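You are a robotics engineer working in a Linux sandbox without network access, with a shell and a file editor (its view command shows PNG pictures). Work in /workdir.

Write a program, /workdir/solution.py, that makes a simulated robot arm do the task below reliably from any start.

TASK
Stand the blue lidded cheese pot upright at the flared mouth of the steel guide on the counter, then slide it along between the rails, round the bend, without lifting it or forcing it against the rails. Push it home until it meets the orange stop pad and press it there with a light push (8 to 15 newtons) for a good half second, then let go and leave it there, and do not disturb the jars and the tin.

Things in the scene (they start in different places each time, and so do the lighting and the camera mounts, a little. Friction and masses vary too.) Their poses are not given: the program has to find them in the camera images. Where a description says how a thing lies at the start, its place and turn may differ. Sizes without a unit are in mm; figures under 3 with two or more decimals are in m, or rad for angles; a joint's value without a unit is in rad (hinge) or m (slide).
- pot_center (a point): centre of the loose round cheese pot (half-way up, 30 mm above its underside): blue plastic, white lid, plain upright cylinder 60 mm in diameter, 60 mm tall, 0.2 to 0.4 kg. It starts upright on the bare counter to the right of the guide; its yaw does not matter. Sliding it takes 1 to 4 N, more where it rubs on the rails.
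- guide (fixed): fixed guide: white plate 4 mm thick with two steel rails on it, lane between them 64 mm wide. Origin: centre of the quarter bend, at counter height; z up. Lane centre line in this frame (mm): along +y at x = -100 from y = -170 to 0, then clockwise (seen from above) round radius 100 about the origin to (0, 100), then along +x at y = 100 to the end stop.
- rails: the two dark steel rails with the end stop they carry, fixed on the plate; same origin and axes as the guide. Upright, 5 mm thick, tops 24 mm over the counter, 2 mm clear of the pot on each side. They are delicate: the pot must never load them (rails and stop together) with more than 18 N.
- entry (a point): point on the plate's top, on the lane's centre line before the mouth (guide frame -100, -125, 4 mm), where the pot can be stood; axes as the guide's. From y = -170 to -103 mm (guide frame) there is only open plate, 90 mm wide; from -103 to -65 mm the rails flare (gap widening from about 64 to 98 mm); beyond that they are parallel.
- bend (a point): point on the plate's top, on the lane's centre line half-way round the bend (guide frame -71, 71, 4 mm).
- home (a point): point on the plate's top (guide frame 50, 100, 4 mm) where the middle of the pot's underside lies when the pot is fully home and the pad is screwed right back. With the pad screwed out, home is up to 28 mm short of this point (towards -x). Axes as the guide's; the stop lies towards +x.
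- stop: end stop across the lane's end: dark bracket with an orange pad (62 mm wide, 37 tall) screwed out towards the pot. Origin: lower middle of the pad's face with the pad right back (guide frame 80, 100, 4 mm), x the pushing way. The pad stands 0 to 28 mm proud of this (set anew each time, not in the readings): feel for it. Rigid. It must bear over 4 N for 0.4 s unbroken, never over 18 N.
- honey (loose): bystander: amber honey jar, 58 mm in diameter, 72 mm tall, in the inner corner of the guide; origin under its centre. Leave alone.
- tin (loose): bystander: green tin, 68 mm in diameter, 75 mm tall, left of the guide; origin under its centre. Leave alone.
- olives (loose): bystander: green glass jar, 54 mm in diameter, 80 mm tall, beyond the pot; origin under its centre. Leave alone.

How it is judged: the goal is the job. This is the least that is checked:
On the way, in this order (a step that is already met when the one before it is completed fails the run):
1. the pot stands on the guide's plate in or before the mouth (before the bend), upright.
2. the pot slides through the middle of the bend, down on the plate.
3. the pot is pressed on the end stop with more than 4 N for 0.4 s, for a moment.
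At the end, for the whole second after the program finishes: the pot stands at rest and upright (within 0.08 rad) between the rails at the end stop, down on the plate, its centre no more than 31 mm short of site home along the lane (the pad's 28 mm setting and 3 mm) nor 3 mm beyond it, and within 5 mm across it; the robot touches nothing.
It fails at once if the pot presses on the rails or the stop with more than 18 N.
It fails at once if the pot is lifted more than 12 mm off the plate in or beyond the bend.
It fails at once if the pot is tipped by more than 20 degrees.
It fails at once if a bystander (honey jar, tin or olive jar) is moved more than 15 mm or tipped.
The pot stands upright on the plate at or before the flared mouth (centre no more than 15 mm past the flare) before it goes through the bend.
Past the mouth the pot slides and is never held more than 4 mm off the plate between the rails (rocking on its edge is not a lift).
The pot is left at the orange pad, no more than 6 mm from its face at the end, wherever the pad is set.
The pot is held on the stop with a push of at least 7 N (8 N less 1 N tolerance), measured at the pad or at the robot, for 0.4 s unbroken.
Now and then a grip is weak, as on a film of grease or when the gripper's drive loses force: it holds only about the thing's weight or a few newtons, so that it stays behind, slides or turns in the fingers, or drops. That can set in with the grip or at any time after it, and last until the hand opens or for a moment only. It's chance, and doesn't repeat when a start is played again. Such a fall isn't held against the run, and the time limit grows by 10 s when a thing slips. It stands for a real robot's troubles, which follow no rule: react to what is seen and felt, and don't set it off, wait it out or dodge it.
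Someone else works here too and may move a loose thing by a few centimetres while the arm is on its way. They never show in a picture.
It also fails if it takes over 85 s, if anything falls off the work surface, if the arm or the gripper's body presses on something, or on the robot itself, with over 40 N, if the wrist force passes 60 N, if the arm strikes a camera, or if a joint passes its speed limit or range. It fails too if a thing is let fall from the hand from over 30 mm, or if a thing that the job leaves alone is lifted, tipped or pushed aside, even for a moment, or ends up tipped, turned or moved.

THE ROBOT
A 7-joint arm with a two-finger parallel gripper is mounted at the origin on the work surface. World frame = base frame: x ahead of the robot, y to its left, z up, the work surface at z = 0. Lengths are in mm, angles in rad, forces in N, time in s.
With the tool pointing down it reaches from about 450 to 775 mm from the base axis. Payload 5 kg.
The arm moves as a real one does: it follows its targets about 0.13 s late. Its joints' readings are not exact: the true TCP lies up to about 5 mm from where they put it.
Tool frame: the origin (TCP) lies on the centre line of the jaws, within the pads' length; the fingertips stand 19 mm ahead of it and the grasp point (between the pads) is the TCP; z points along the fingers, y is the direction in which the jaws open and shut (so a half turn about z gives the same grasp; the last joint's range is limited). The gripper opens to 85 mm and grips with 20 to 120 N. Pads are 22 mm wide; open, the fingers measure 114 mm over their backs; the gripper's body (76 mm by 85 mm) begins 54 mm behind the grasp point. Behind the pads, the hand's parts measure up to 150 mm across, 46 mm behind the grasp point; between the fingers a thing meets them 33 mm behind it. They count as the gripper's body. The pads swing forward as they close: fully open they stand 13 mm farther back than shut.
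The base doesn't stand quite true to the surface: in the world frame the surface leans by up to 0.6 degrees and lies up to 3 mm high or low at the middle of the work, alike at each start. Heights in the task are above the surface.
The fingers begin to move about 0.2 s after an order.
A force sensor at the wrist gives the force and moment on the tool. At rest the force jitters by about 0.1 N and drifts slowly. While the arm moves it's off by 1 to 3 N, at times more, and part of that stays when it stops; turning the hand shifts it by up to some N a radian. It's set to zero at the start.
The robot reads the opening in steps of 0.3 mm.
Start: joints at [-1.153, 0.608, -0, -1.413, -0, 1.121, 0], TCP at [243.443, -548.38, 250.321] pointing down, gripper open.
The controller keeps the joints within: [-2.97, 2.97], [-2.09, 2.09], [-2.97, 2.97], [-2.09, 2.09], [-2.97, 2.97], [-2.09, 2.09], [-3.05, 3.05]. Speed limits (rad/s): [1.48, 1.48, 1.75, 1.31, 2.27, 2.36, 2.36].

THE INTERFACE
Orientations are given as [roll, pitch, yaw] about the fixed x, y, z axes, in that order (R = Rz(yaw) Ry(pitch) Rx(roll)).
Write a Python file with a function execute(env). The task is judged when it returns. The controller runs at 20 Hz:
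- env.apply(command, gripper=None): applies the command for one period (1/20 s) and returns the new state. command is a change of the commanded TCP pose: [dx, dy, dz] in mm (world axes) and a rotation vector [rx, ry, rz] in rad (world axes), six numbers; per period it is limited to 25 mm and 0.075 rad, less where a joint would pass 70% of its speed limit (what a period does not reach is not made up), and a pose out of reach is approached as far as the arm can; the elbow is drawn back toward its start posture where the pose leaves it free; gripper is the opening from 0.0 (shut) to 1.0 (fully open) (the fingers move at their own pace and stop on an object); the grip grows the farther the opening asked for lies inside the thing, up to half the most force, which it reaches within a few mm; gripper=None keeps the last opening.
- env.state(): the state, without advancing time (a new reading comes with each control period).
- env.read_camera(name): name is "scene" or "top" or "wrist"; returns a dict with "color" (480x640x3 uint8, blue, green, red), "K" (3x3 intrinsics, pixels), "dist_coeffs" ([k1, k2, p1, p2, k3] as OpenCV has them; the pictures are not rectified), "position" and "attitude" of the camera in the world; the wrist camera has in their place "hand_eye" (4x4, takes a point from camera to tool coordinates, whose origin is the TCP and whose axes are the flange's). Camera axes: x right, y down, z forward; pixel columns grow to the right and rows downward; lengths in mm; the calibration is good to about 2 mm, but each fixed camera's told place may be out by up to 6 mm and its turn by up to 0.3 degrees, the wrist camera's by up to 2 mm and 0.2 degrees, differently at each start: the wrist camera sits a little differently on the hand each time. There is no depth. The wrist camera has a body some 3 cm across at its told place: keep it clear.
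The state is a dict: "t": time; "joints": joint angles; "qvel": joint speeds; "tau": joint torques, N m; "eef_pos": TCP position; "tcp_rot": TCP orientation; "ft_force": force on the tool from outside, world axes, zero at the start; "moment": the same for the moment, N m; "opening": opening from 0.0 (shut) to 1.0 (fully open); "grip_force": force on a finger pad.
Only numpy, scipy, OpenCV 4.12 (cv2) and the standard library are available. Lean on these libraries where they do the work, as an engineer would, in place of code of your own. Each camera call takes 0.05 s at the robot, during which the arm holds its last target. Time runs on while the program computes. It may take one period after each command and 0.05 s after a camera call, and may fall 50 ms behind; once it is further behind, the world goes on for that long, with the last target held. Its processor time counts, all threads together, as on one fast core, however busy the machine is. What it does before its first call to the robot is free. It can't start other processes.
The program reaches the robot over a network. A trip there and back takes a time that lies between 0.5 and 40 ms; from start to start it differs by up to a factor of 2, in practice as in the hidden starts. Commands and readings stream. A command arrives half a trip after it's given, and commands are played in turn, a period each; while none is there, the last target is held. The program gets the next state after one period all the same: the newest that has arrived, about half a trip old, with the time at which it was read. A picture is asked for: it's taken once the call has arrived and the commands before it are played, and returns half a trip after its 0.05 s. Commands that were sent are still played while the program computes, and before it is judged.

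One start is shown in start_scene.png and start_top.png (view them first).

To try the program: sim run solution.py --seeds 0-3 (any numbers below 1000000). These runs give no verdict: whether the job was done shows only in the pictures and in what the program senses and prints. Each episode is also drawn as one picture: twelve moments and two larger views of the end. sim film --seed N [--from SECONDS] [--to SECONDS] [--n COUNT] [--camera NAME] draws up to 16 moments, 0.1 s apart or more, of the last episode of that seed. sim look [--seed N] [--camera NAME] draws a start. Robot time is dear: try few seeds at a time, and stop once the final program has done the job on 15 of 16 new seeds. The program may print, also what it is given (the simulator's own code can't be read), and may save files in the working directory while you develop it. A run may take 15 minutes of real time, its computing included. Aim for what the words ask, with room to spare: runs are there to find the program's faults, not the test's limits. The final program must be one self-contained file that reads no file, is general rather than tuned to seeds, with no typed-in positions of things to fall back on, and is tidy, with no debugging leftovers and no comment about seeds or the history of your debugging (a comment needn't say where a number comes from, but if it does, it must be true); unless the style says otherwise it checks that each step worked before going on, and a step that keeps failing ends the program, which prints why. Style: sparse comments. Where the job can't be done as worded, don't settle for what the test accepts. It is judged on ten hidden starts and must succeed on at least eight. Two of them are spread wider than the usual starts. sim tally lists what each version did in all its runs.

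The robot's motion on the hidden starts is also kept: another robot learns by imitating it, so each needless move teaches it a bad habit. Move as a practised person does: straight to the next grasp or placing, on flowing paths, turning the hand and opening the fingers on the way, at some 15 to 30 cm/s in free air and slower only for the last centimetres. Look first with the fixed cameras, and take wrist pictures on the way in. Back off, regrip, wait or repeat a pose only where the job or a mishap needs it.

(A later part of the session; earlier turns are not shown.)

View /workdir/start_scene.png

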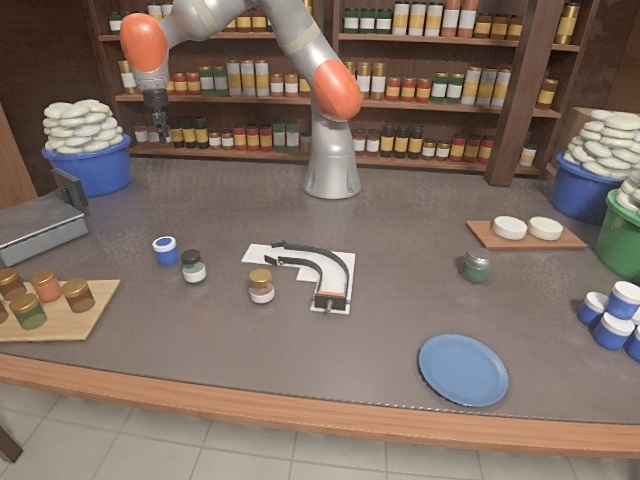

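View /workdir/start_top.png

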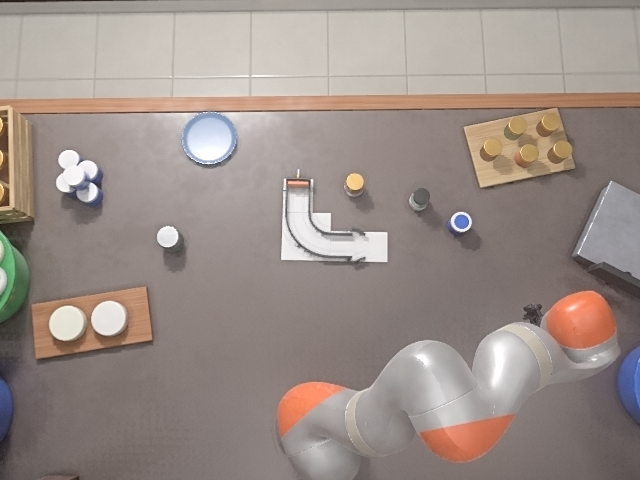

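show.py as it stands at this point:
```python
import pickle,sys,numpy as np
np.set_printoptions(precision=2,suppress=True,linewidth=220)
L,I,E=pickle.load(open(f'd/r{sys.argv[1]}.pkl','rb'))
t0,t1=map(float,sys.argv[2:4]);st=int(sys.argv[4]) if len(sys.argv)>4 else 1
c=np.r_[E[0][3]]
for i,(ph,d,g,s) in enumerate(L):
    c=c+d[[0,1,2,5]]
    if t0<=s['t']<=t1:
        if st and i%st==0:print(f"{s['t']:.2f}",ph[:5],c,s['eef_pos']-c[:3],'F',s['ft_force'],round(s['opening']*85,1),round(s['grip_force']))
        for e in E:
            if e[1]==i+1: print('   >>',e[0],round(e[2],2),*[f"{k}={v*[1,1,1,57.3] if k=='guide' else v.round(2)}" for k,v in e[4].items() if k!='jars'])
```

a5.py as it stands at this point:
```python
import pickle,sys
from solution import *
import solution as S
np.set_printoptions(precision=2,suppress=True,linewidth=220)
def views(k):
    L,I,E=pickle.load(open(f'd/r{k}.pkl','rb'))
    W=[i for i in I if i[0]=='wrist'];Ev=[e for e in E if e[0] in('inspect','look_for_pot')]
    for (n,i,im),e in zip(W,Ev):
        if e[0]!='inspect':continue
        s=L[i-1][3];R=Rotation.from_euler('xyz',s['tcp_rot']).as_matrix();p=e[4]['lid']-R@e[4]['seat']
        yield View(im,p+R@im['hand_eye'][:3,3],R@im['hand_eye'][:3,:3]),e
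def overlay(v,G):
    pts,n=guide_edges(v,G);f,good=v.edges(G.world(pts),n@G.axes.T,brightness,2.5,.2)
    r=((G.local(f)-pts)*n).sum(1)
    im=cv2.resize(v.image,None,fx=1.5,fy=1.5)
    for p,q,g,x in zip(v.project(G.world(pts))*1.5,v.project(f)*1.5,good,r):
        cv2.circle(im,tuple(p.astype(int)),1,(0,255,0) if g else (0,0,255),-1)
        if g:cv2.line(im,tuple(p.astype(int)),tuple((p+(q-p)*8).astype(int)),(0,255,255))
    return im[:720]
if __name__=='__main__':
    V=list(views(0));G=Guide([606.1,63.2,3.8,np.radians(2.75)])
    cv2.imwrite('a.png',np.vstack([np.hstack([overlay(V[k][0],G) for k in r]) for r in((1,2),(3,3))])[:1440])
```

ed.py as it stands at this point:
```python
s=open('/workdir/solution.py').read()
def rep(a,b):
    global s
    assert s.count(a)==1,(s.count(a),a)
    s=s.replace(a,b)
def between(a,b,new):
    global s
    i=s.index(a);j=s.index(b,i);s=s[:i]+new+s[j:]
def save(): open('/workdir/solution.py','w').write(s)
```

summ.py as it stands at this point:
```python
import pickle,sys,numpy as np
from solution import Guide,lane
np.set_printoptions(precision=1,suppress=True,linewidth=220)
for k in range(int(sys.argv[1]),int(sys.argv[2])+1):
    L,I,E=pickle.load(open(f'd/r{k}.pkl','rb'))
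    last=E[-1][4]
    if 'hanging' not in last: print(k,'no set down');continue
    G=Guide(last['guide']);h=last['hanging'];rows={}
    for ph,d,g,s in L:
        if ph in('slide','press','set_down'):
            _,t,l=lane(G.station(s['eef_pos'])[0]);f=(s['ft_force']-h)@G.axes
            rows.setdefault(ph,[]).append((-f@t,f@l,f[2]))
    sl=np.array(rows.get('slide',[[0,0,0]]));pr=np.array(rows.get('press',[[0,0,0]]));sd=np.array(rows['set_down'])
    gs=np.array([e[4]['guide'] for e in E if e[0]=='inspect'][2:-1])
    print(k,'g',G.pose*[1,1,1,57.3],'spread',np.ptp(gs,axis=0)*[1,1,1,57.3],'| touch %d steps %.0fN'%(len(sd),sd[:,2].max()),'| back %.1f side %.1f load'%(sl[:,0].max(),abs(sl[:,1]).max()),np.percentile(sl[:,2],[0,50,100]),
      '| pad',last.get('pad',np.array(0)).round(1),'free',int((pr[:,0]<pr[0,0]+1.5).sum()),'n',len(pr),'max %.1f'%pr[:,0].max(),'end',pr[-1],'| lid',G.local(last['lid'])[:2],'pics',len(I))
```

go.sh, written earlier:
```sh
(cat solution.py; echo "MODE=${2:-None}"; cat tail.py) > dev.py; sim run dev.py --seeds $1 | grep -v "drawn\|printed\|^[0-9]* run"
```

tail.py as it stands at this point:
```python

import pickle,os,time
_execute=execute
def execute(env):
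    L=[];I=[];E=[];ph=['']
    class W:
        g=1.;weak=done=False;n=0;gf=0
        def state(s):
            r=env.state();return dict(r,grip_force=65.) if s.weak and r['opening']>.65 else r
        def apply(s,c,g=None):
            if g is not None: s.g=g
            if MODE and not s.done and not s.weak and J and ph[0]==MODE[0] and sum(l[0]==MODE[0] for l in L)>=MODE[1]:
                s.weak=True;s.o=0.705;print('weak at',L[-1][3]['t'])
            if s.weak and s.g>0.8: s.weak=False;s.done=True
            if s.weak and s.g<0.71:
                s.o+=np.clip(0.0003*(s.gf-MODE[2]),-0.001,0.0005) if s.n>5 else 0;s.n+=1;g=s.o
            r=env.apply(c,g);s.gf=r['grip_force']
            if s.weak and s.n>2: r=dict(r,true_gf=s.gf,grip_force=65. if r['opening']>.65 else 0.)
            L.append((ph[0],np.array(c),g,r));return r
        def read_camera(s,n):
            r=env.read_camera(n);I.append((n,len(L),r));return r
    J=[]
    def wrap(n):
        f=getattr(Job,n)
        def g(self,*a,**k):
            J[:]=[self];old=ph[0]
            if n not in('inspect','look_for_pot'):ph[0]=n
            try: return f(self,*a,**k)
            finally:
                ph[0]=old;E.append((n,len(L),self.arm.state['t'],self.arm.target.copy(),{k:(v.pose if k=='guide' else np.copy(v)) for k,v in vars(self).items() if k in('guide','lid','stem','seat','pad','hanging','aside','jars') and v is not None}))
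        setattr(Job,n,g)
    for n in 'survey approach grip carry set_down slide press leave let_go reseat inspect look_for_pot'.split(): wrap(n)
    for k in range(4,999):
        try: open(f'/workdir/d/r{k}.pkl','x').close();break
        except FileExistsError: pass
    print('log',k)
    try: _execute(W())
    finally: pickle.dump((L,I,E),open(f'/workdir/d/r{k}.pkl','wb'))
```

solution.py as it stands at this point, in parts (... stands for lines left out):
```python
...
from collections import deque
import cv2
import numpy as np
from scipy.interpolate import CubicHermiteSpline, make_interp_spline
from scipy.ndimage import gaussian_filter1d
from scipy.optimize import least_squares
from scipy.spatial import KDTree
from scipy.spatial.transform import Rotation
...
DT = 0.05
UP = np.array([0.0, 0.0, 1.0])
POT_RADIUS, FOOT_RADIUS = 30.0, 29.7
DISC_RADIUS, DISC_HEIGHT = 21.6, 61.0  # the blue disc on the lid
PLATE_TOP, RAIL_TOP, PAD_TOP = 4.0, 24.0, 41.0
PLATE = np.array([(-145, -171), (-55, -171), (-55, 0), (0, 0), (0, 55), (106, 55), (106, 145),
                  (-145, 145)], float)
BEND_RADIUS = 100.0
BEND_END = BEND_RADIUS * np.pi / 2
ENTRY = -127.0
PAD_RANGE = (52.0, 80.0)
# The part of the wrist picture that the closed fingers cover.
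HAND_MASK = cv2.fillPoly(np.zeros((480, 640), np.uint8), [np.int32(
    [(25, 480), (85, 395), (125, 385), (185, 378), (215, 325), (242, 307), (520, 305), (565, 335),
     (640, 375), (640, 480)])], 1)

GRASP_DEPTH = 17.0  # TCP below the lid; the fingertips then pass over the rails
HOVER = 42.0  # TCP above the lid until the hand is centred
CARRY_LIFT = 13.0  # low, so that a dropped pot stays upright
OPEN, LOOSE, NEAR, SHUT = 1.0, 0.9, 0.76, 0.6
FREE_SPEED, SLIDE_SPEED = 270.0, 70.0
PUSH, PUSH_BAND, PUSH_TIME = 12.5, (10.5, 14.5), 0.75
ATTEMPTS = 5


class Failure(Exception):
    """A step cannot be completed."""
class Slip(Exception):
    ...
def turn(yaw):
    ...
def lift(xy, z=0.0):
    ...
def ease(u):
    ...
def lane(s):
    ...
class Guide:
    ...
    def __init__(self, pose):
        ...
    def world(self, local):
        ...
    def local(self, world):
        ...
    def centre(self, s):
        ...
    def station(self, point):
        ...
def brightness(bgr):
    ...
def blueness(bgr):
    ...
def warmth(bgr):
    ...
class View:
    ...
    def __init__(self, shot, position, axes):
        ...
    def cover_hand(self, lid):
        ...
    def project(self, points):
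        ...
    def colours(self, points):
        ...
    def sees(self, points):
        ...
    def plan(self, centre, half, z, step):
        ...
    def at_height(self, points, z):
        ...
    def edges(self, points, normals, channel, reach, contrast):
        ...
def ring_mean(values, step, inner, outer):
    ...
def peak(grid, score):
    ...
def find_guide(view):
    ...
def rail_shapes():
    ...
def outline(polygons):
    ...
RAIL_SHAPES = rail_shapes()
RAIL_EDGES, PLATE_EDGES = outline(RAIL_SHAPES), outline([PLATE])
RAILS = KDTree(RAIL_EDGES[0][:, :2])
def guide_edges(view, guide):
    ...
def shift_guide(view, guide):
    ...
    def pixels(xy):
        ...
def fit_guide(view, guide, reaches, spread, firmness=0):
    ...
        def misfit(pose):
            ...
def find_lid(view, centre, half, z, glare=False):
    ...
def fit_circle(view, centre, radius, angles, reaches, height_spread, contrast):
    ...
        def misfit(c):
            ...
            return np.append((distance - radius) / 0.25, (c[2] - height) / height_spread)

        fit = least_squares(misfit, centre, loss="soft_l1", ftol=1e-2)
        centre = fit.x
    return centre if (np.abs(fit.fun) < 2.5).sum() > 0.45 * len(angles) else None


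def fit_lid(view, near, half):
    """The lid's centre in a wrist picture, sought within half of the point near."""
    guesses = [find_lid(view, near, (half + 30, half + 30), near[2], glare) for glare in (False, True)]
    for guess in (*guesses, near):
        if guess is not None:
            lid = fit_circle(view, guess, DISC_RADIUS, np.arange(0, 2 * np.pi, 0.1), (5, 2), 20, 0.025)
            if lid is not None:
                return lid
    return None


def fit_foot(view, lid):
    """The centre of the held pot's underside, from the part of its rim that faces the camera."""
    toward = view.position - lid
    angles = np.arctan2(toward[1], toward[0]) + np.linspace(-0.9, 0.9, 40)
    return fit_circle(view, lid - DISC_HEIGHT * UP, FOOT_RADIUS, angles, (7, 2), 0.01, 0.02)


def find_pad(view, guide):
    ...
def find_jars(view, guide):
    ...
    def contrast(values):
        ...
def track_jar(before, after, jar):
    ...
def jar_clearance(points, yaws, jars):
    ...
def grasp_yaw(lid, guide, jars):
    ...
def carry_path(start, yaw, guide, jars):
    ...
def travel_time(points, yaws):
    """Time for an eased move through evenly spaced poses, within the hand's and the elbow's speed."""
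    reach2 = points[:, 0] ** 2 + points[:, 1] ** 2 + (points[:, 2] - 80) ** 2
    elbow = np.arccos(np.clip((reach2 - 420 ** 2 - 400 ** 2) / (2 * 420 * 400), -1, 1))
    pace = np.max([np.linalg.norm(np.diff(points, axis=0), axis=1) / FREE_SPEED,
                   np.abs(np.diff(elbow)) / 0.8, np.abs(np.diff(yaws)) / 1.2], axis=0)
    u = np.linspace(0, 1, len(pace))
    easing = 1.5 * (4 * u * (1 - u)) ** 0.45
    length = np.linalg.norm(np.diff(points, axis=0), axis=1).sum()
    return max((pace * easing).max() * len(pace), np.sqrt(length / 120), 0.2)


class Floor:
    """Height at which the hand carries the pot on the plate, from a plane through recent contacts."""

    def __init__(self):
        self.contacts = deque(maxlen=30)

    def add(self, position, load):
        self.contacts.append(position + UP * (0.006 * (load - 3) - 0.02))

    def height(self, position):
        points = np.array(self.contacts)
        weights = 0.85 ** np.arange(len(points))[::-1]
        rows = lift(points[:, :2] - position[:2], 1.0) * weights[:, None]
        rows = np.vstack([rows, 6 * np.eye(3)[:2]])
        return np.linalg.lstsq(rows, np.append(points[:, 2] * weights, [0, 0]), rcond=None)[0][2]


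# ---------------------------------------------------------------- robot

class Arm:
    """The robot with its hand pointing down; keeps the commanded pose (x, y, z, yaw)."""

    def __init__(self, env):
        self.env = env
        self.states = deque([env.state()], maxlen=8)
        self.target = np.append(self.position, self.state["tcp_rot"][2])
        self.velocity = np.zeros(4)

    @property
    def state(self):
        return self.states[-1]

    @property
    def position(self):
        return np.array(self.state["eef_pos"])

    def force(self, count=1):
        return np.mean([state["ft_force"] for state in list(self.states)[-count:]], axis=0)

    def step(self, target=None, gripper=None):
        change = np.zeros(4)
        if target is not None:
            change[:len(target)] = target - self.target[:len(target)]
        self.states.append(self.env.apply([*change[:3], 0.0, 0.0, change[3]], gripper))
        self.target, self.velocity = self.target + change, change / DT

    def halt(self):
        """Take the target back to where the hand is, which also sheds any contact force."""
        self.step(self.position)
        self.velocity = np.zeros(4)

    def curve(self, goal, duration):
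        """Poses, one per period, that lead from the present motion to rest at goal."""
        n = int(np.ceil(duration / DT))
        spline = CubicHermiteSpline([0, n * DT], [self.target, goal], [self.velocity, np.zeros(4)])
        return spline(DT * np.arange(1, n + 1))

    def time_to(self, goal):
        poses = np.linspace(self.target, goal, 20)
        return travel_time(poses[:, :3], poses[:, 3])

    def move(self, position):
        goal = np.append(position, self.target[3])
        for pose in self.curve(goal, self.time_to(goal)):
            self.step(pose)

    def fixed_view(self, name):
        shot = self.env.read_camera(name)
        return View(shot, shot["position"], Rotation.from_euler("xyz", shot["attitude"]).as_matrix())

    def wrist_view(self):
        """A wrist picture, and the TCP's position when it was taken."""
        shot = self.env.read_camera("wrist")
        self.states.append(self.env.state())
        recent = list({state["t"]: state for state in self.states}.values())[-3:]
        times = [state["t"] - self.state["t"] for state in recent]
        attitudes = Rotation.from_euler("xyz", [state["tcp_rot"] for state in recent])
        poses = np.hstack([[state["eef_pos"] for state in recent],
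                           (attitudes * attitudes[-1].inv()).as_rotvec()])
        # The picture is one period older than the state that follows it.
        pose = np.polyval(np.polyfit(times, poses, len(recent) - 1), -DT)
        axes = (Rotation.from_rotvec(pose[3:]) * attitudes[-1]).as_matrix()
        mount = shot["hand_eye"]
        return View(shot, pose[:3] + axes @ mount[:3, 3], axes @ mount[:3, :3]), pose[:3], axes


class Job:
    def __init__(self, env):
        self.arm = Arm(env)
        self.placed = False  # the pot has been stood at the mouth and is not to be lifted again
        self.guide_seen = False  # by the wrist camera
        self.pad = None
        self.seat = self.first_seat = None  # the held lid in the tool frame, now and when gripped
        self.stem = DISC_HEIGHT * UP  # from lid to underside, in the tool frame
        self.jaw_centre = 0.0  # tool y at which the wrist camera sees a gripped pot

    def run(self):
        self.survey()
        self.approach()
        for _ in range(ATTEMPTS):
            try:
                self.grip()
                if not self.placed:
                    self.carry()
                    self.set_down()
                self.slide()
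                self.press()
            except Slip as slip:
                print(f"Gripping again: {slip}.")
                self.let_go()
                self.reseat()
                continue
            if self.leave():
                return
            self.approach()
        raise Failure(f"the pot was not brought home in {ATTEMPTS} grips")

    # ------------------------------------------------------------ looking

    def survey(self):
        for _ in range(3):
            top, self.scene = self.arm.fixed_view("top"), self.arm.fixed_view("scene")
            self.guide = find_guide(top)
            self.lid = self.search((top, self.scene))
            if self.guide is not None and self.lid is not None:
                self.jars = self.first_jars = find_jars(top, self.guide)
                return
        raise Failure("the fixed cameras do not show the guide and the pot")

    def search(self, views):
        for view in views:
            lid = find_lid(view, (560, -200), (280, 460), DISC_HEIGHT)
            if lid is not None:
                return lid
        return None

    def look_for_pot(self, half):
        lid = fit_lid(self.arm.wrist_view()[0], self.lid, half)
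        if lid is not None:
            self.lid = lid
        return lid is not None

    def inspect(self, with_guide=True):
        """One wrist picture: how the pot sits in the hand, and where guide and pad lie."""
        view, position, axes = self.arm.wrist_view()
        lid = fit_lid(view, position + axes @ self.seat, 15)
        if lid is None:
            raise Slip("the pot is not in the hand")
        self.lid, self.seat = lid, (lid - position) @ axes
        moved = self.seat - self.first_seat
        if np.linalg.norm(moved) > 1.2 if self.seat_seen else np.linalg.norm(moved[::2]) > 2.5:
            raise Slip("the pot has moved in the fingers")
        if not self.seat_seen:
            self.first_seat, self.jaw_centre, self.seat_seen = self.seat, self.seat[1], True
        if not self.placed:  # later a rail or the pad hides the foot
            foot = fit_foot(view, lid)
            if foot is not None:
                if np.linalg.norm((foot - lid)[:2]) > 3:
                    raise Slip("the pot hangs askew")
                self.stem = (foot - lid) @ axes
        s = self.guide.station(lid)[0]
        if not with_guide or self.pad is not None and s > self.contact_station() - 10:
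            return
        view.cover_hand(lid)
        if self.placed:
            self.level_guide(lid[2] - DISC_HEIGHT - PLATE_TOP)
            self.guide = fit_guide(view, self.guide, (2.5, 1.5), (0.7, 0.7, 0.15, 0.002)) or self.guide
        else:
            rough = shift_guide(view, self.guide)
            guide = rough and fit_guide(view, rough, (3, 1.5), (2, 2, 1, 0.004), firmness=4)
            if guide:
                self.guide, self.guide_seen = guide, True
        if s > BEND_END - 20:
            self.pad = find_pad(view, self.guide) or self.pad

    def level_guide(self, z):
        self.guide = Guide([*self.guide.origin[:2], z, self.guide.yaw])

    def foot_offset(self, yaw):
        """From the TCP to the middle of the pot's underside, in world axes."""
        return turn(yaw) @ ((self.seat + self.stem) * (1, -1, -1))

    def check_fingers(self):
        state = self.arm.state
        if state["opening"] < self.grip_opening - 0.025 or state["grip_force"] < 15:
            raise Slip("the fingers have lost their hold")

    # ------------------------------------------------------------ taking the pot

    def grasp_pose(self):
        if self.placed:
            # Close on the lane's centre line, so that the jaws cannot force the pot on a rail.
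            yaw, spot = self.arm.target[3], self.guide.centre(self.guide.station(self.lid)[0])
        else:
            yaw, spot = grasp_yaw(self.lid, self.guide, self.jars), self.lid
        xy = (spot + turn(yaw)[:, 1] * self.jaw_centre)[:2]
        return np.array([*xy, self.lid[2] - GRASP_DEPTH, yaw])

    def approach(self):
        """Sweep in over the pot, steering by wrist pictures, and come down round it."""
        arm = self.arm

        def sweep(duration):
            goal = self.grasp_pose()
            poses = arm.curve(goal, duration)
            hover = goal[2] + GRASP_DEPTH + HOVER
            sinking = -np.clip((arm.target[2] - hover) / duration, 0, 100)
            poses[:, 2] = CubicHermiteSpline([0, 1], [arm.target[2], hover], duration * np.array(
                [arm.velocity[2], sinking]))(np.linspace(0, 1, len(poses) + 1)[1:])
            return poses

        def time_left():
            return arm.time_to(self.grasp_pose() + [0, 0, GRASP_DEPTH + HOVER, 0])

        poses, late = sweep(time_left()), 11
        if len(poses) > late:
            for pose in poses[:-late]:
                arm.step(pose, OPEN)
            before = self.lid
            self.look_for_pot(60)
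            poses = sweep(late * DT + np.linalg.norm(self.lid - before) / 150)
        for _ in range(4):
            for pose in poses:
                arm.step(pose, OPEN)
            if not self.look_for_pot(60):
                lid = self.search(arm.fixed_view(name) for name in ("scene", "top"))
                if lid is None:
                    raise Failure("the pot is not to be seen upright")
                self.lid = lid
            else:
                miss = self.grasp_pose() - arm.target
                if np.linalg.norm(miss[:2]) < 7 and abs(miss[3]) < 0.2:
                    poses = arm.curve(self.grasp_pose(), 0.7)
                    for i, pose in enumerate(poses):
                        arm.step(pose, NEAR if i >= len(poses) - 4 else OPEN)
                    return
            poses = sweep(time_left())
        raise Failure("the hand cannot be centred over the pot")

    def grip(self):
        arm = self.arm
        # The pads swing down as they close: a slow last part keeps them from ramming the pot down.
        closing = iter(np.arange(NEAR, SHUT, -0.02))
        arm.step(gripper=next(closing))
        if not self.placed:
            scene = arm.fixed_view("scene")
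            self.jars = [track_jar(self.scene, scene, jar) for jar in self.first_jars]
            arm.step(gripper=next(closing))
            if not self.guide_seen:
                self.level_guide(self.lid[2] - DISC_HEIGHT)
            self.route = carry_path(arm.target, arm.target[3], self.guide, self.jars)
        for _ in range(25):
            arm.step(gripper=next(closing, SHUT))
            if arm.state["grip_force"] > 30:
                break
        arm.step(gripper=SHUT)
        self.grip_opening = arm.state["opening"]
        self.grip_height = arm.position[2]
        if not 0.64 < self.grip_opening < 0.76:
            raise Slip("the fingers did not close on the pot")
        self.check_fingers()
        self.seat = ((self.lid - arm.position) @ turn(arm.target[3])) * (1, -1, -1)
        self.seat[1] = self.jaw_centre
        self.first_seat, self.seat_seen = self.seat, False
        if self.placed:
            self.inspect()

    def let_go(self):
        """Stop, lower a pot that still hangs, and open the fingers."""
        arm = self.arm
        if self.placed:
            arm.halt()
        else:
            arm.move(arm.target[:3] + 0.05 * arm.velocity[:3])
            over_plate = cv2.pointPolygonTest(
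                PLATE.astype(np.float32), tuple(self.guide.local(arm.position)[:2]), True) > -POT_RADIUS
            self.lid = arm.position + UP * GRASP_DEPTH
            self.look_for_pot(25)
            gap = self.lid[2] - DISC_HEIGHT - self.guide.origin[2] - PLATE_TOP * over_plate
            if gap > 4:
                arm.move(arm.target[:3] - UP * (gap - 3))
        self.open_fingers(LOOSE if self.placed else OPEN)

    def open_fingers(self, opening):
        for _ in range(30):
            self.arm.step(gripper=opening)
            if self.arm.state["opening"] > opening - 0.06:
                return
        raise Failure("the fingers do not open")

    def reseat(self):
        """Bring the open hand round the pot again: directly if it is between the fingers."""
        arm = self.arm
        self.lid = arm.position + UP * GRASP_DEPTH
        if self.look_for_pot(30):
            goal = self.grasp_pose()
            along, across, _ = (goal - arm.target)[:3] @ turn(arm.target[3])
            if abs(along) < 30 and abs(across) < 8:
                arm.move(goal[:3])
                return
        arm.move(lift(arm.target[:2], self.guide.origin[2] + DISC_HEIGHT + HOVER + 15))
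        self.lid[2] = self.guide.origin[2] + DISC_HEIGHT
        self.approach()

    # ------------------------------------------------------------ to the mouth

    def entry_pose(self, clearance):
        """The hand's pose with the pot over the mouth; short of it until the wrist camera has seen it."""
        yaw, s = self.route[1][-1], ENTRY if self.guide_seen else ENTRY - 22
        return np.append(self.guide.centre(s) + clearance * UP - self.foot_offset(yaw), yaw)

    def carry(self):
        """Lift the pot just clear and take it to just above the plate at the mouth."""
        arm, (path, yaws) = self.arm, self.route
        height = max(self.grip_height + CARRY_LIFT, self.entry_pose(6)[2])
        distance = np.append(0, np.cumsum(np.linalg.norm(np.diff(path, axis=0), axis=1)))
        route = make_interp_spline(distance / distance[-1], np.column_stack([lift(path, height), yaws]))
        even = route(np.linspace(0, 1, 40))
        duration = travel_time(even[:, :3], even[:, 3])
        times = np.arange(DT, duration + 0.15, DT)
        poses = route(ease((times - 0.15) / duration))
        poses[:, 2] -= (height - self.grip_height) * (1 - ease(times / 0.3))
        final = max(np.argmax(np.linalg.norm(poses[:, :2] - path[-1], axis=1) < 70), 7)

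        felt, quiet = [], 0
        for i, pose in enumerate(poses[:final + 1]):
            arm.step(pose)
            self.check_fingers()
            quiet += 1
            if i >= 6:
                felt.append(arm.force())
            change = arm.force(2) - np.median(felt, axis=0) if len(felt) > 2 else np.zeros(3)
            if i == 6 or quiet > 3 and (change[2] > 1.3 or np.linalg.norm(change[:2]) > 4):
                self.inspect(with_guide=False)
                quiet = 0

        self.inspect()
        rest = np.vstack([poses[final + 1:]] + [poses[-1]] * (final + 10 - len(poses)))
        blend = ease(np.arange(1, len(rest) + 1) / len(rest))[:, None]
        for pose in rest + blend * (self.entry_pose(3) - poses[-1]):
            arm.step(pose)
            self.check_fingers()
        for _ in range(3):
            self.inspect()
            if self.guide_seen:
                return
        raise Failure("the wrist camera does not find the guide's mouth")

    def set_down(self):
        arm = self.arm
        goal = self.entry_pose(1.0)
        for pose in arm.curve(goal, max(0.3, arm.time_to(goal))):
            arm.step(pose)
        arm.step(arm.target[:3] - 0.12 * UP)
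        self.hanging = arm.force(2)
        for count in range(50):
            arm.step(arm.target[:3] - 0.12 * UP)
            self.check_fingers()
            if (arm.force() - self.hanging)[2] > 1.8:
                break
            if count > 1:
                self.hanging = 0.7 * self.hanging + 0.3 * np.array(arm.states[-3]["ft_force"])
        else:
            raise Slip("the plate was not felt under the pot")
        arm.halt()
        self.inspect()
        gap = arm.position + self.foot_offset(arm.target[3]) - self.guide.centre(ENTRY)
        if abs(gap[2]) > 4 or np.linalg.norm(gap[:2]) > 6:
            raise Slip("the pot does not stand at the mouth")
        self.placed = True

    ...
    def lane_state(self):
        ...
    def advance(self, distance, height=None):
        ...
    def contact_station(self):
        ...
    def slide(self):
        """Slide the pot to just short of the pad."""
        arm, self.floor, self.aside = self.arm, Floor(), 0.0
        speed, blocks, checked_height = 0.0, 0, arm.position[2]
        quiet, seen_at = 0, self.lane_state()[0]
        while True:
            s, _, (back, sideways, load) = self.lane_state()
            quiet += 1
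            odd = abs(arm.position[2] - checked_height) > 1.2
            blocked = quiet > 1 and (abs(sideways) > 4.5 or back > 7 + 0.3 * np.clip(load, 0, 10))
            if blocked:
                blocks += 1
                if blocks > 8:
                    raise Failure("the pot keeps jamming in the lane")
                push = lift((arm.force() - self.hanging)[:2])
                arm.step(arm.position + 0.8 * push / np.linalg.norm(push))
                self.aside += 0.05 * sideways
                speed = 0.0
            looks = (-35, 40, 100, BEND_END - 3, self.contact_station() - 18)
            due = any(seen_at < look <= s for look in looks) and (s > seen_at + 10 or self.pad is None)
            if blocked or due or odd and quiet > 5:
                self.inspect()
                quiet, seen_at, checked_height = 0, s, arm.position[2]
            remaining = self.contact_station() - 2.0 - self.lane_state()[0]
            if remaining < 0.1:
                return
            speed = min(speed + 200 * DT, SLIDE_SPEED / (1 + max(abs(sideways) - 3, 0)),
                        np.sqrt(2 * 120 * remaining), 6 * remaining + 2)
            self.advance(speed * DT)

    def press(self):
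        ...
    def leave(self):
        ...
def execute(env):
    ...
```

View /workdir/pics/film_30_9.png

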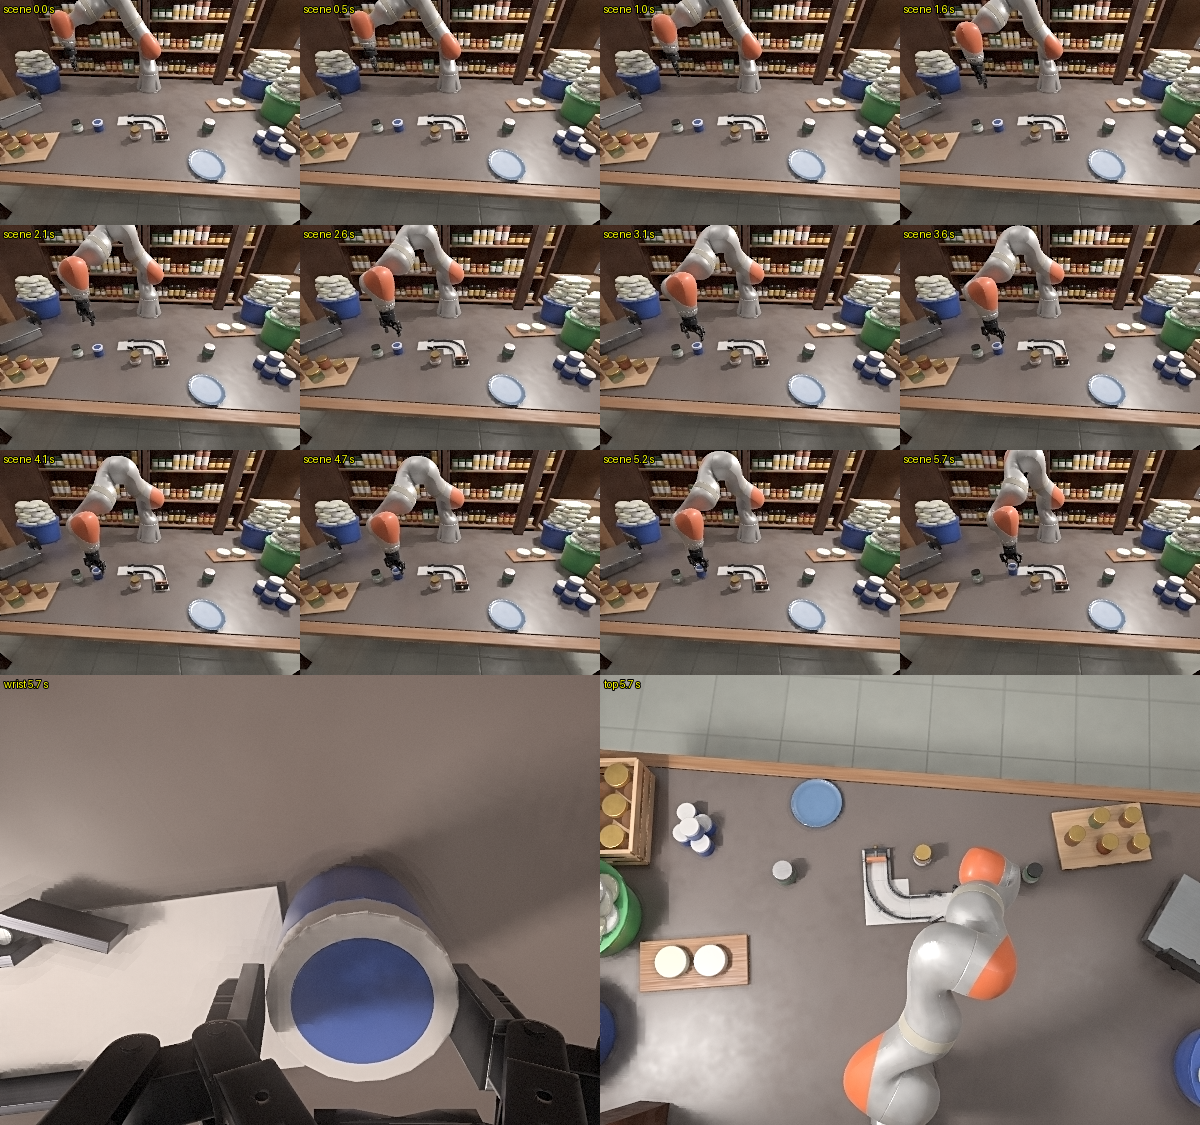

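```bash
cd /workdir; python3 show.py 12 1.2 2.3; cat > a11.py <<'E'
from a5 import *
ims=[]
for k in (4,5,6,7,8,9,11,12):
    L,I,E=pickle.load(open(f'd/r{k}.pkl','rb'))
    sd=[e for e in E if e[0]=='set_down'][0];V=[(v,e) for v,e in views(k) if e[2]<=sd[2]][-3:]
    zt=sd[4]['lid'][2]-65
    lk=[e for e in E if e[0]=='look_for_pot'][:2];i0=[e for e in E if e[0]=='inspect'][0]
    print(k,'looks',[round(e[4]['lid'][2],1) for e in lk],'seat',i0[4]['seat'],'z err',np.array([e[4]['guide'][2]-zt for v,e in V]),'prior',round(i0[4]['guide'][2]-zt,1))
    if k in(12,9):
        for v,e in V[1:]: v.cover_hand(e[4]['lid']);ims.append(overlay(v,Guide(e[4]['guide'])))
    if k==12: ims+=[cv2.resize(i[2]['color'],(960,720)) for i in I if i[0]=='wrist'][:2]
cv2.imwrite('a.png',np.vstack([np.hstack(ims[i:i+2]) for i in(0,2,4)]))
E
python3 a11.py
```

View /workdir/a.png

```text
1.31 appro [ 425.32 -505.41  159.24   -0.45] [-17.09  -3.97  10.06] F [ 3.09  1.07 -1.54] 85.1 0
1.36 appro [ 434.78 -503.18  153.55   -0.41] [-21.54  -5.05  12.73] F [-1.61 -1.22  0.68] 85.1 0
1.41 appro [ 443.68 -501.08  148.01   -0.38] [-24.02  -5.89  14.54] F [-0.75 -1.53  0.4 ] 85.1 0
1.46 appro [ 452.   -499.12  142.58   -0.36] [-24.4   -6.07  15.32] F [-0.06 -1.23 -0.  ] 85.1 0
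1.51 appro [ 459.7  -497.31  137.27   -0.33] [-23.61  -5.87  15.48] F [0.77 0.07 0.03] 85.1 0
1.56 appro [ 466.74 -495.65  132.06   -0.31] [-22.23  -5.48  15.35] F [ 0.02  0.21 -0.23] 85.1 0
1.61 appro [ 473.09 -494.16  126.93   -0.29] [-20.55  -5.04  15.14] F [-0.68 -0.62  0.32] 85.1 0
1.66 appro [ 478.71 -492.84  121.89   -0.28] [-18.67  -4.56  14.9 ] F [0.29 0.34 0.39] 85.1 0
1.71 appro [ 483.57 -491.7   116.91   -0.26] [-16.63  -4.05  14.68] F [0.16 0.   0.  ] 85.1 0
1.76 appro [ 487.62 -490.75  111.98   -0.25] [-14.47  -3.51  14.48] F [1.22 0.21 0.89] 85.1 0
1.81 appro [ 490.84 -489.99  107.1    -0.24] [-12.26  -2.99  14.29] F [0.96 0.14 0.65] 85.1 0
1.86 appro [ 493.18 -489.44  102.25   -0.24] [-9.84 -2.37 14.16] F [ 0.59 -0.02  0.05] 85.1 0
1.91 appro [ 494.61 -489.1    97.43   -0.24] [-7.34 -1.75 14.06] F [ 1.6  -0.12 -0.19] 85.1 0
1.96 appro [ 495.1  -488.99   92.61   -0.24] [-4.73 -1.13 14.02] F [ 1.12  0.11 -0.59] 85.1 0
   >> look_for_pot 2.03 stem=[ 0.  0. 61.] guide=[523.15 -48.31  -0.   -13.47] lid=[ 491.41 -493.2    62.78]
2.08 appro [ 495.46 -488.95   87.77   -0.23] [-1.28 -0.08  8.09] F [ 0.45  0.41 -0.72] 85.1 0
2.13 appro [ 495.61 -489.06   82.93   -0.23] [-0.88  0.07 10.58] F [ 0.63 -0.14  1.62] 85.1 0
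2.18 appro [ 495.56 -489.28   78.15   -0.23] [-0.39  0.21 12.32] F [ 0.66 -0.22  0.75] 85.1 0
2.23 appro [ 495.36 -489.59   73.49   -0.23] [ 0.07  0.47 13.04] F [ 0.33 -0.49  0.36] 85.1 0
2.28 appro [ 495.02 -489.98   69.     -0.23] [ 0.49  0.76 13.12] F [ 0.69 -1.05  0.7 ] 85.1 0
4 looks [np.float64(60.0), np.float64(64.1)] seat [  0.15   0.21 -17.51] z err [ 1.47 -0.19 -0.18] prior 0.7
5 looks [np.float64(66.4), np.float64(66.1)] seat [  0.18  -1.39 -16.49] z err [-0.25 -0.38 -0.34] prior 3.1
6 looks [np.float64(61.5), np.float64(62.1)] seat [  0.39   0.43 -17.11] z err [-0.24 -0.08  0.02] prior 0.4
7 looks [np.float64(62.5), np.float64(63.8)] seat [  0.32  -0.1  -16.76] z err [-0.59 -0.87 -0.68] prior 1.3
8 looks [np.float64(67.5), np.float64(66.6)] seat [  0.11   0.51 -17.56] z err [ 0.16 -0.4  -0.45] prior 1.9
9 looks [np.float64(61.2), np.float64(64.8)] seat [ -0.   0. -17.] z err [ 0.11 -1.2  -1.02] prior -0.0
11 looks [np.float64(63.7), np.float64(63.6)] seat [  0.52  -1.24 -16.16] z err [1.11 0.22 0.1 ] prior 1.4
12 looks [np.float64(50.6), np.float64(62.8)] seat [  0.65   0.35 -19.66] z err [ 1.61 -0.97 -1.04] prior 0.1
```

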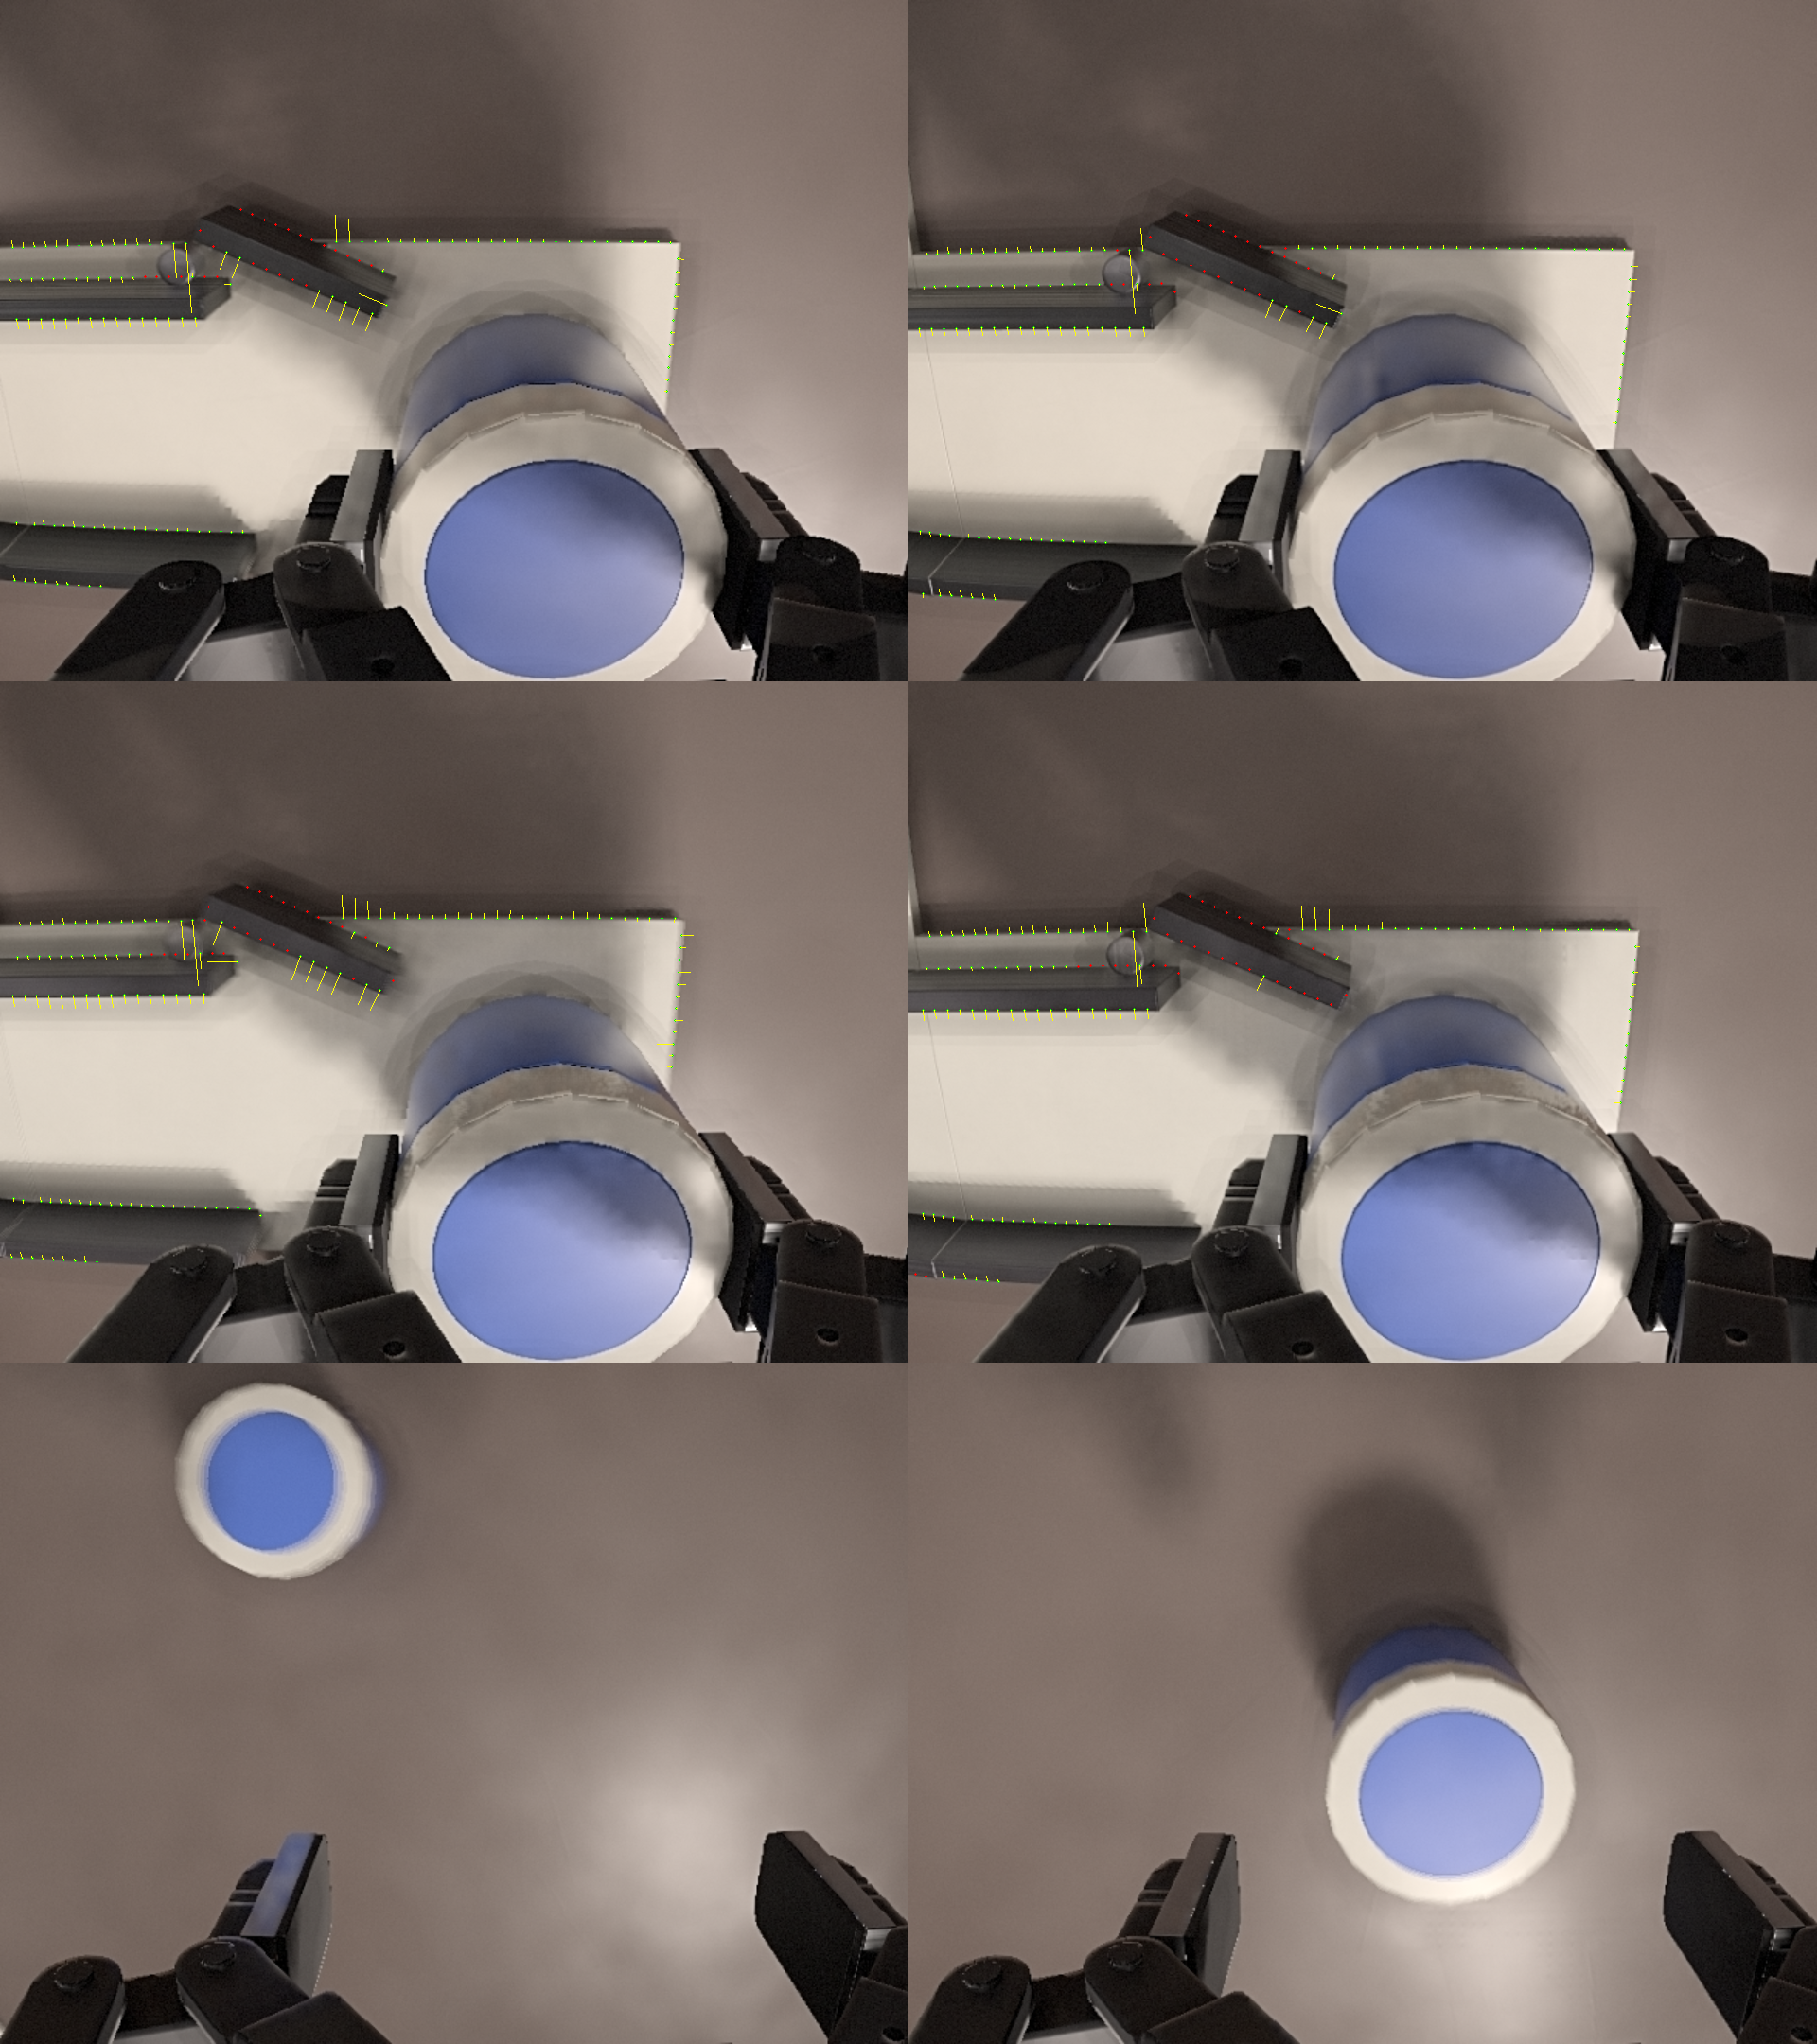

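```bash
cd /workdir; python3 - <<'E'
from ed import *
rep('CARRY_LIFT = 13.0  # low, so that a dropped pot stays upright','CARRY_LIFT = 38.0  # a dropped pot falls clear of the fingers and is not dragged into the plate')
rep('def fit_lid(view, near, half):','def fit_lid(view, near, half, height_spread=20):')
rep('(5, 2), 20, 0.025)','(5, 2), height_spread, 0.025)')
rep('(7, 2), 0.01, 0.02)','(9, 2), 0.01, 0.02)')
rep('''    def look_for_pot(self, half):
        lid = fit_lid(self.arm.wrist_view()[0], self.lid, half)
''','''    def look_for_pot(self, half):
        lid = fit_lid(self.arm.wrist_view()[0], self.lid, half)
''')
rep('def fit_lid(view, near, half, height_spread=20):','def fit_lid(view, near, half):')
rep('(5, 2), height_spread, 0.025)','(5, 2), 20, 0.025)')
rep('''            before = self.lid
            self.look_for_pot(60)
''','''            before, view = self.lid, arm.wrist_view()[0]
            lid = fit_lid(view, before, 60)
            if lid is not None:  # at this speed blur spoils the depth, so only the bearing is used
                self.lid = view.at_height(lid[None], before[2])[0]
''')
rep('''                if np.linalg.norm((foot - lid)[:2]) > 3:
                    raise Slip("the pot hangs askew")
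''','')
between('        arm.step(gripper=next(closing))\n        if not self.placed','        arm.step(gripper=SHUT)\n        self.grip_opening','''        arm.step(gripper=next(closing))
        if not self.placed:
            scene = arm.fixed_view("scene")
            self.jars = [track_jar(self.scene, scene, jar) for jar in self.first_jars]
            arm.step(gripper=next(closing))
        self.look_for_pot(15)
        arm.step(lift(arm.target[:2], self.lid[2] - GRASP_DEPTH), next(closing))
        if not self.placed:
            if not self.guide_seen:
                self.level_guide(self.lid[2] - DISC_HEIGHT)
            self.route = carry_path(arm.target, arm.target[3], self.guide, self.jars)
        for _ in range(14):
            arm.step(gripper=next(closing, SHUT))
            if arm.state["grip_force"] > 30:
                break
''')
rep("        self.grip_height = arm.position[2]\n","")
between('    def let_go','    def open_fingers','''    def let_go(self):
        """Stop, lower a pot that still hangs, and open the fingers."""
        arm = self.arm
        if self.placed:
            arm.halt()
        else:
            for _ in range(4):
                arm.step()
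            over_plate = cv2.pointPolygonTest(
                PLATE.astype(np.float32), tuple(self.guide.local(arm.position)[:2]), True) > -POT_RADIUS
            for _ in range(2):
                if arm.state["opening"] < HELD[0]:
                    break
                self.lid = arm.position + 2 * UP
                self.look_for_pot(25)
                gap = self.lid[2] - DISC_HEIGHT - self.guide.origin[2] - PLATE_TOP * over_plate
                if gap < 8:
                    break
                arm.move(arm.target[:3] - UP * (0.8 * gap - 2))
                arm.step()
        self.open_fingers(LOOSE if self.placed else OPEN)

''')
rep('if not 0.64 < self.grip_opening < 0.76:','if not HELD[0] < self.grip_opening < HELD[1]:')
rep('FREE_SPEED, SLIDE','HELD = (0.64, 0.76)  # openings read with the pot between the pads\nFREE_SPEED, SLIDE')
between('        self.lid = arm.position + UP * GRASP_DEPTH\n        if self.look_for_pot(30)','    # ------------------------------------------------------------ to the mouth','''        self.lid = lift(arm.position[:2], self.guide.origin[2] + DISC_HEIGHT + PLATE_TOP * self.placed)
        if self.look_for_pot(50):
            goal = self.grasp_pose()
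            along, across, _ = (goal - arm.target)[:3] @ turn(arm.target[3])
            if abs(along) < 30 and abs(across) < 7 and abs(goal[3] - arm.target[3]) < 0.5:
                arm.move(goal[:3])
                return
        if arm.target[2] < self.lid[2] + 18:
            arm.move(lift(arm.target[:2], self.lid[2] + HOVER))
        self.approach()

''')
rep('''        return np.append(self.guide.centre(s) + clearance * UP''','''        clearance += POT_RADIUS * self.lean()
        return np.append(self.guide.centre(s) + clearance * UP''')
rep('''    def check_fingers(''','''    def lean(self):
        return np.linalg.norm(self.stem[:2]) / DISC_HEIGHT

    def check_fingers(''')
between('    def carry(self)','        felt, quiet','''    def carry(self):
        """Take the pot in a low arc to just above the plate at the mouth."""
        arm, (path, yaws) = self.arm, self.route
        distance = np.append(0, np.cumsum(np.linalg.norm(np.diff(path, axis=0), axis=1) + 1e-6))
        route = make_interp_spline(distance / distance[-1], np.column_stack([lift(path, arm.target[2]), yaws]))
        even = route(np.linspace(0, 1, 40))
        duration = max(travel_time(even[:, :3], even[:, 3]), 0.6)
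        times = np.arange(DT, duration + 0.2, DT)
        poses = route(ease((times - 0.15) / duration))
        poses[:, 2] += CARRY_LIFT * ease(times / 0.5)
        lifted = 9
        final = max(np.argmax(np.linalg.norm(poses[:, :2] - path[-1], axis=1) < 70), lifted)

''')
between('            if i >= 6:','        self.inspect()\n        rest','''            if i >= lifted + 2:
                felt.append(arm.force())
            change = arm.force(2) - np.median(felt, axis=0) if len(felt) > 3 else np.zeros(3)
            odd = quiet > 3 and (change[2] > 1.4 or np.linalg.norm(change[:2]) > 4)
            if i < final - 3 and (i == lifted or odd):
                self.inspect(with_guide=False)
                quiet = 0

''')
rep('(final + 10 - len(poses))','(final + 13 - len(poses))')
rep('self.entry_pose(3) - poses[-1]','self.entry_pose(7) - poses[-1]')
rep('goal = self.entry_pose(1.0)','goal = self.entry_pose(1.4)')
rep('max(0.3, arm.time_to(goal))','max(0.35, arm.time_to(goal))')
s=open('solution.py').read() if False else None
import ed
ed.s=ed.s.replace('0.12 * UP','0.14 * UP')
rep('''        if abs(gap[2]) > 4 or np.linalg.norm(gap[:2]) > 6:
            raise Slip("the pot does not stand at the mouth")
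        self.placed = True
''','''        if abs(gap[2] - POT_RADIUS * self.lean()) > 4 or np.linalg.norm(gap[:2]) > 6:
            raise Slip("the pot does not stand at the mouth")
        self.placed = True
        if self.lean() > 0.035:
            self.stem = DISC_HEIGHT * UP
            raise Slip("the pot stands askew in the fingers")
''')
rep('''                self.aside += 0.05 * sideways
                speed = 0.0
''','''                if s > BEND_END + PAD_RANGE[0] - POT_RADIUS and back > 2 * abs(sideways):
                    return
                self.aside += 0.05 * sideways
                speed = 0.0
''')
rep('''        if not self.seat_seen:
            self.first_seat''','''        if not self.seat_seen:
            self.first_seat''')
save()
E
sed -i "s/for n in 'survey/for n in 'survey/" tail.py
sed -i 's/W=\[i for i in I if i\[0\]==.wrist.\];/W=[i for i in I if i[0]=="wrist" and any(e[1]==i[1] and e[0] in("inspect","look_for_pot") for e in pickle.load(open(f"d\/r{k}.pkl","rb"))[2])];/' a5.py
sh go.sh 9 "('carry',14,1.5)"; sh go.sh 11 "('slide',52,0.1)"; sh go.sh 12 "('carry',22,1.5)";sh go.sh 13 "('grip',1,1.5)"; python3 summ.py 13 16; ls -t pics | head -4
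```

```text
seed 9: stopped at 5.99 s: the force at the wrist passed 60 N (5.99 s)
  peaks (forces smoothed over 0.04 s; joint_speed as a share of its limit): {'wrist_N': 61.22, 'joint_speed': 0.46}; upsets: ['pot was moved 22 mm at 2.2 s']
    log 13
    weak at 5.425
seed 11: ran (18.62 s)
  peaks (forces smoothed over 0.04 s; joint_speed as a share of its limit): {'wrist_N': 20.81, 'joint_speed': 0.61}
    log 14
    weak at 9.3167
    Gripping again: the pot has moved in the fingers.
    The pot is home.
seed 12: ran (5.18 s)
  peaks (forces smoothed over 0.04 s; joint_speed as a share of its limit): {'wrist_N': 2.7, 'joint_speed': 0.24}
    log 15
    Stopped: no way to the guide clears the jars.
seed 13: ran (20.2 s)
  peaks (forces smoothed over 0.04 s; joint_speed as a share of its limit): {'wrist_N': 15.13, 'joint_speed': 0.32}; upsets: ['pot was moved 32 mm at 1.5 s']
    log 16
    weak at 3.8083
    Gripping again: the pot has moved in the fingers.
    The pot is home.
13 no set down
14 g [533.  -47.3   4.  -13.1] spread [1.1 1.4 3.3 0.2] | touch 14 steps 16N | back 4.5 side 6.9 load [ 0.3  4.5 22.6] | pad 76.5 free 11 n 43 max 12.0 end [12.   0.4  3.6] | lid [ 44.8 100. ] pics 21
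15 no set down
16 g [613.6 -31.5   6.1  -6.5] spread [1.  1.2 2.4 0.6] | touch 19 steps 12N | back 4.0 side 0.8 load [3.1 5.6 8.8] | pad 78.3 free 17 n 42 max 11.5 end [11.5  0.2  3.9] | lid [ 47.2 100. ] pics 23
film_36_13.png
film_35_12.png
film_34_11.png
film_33_9.png
```

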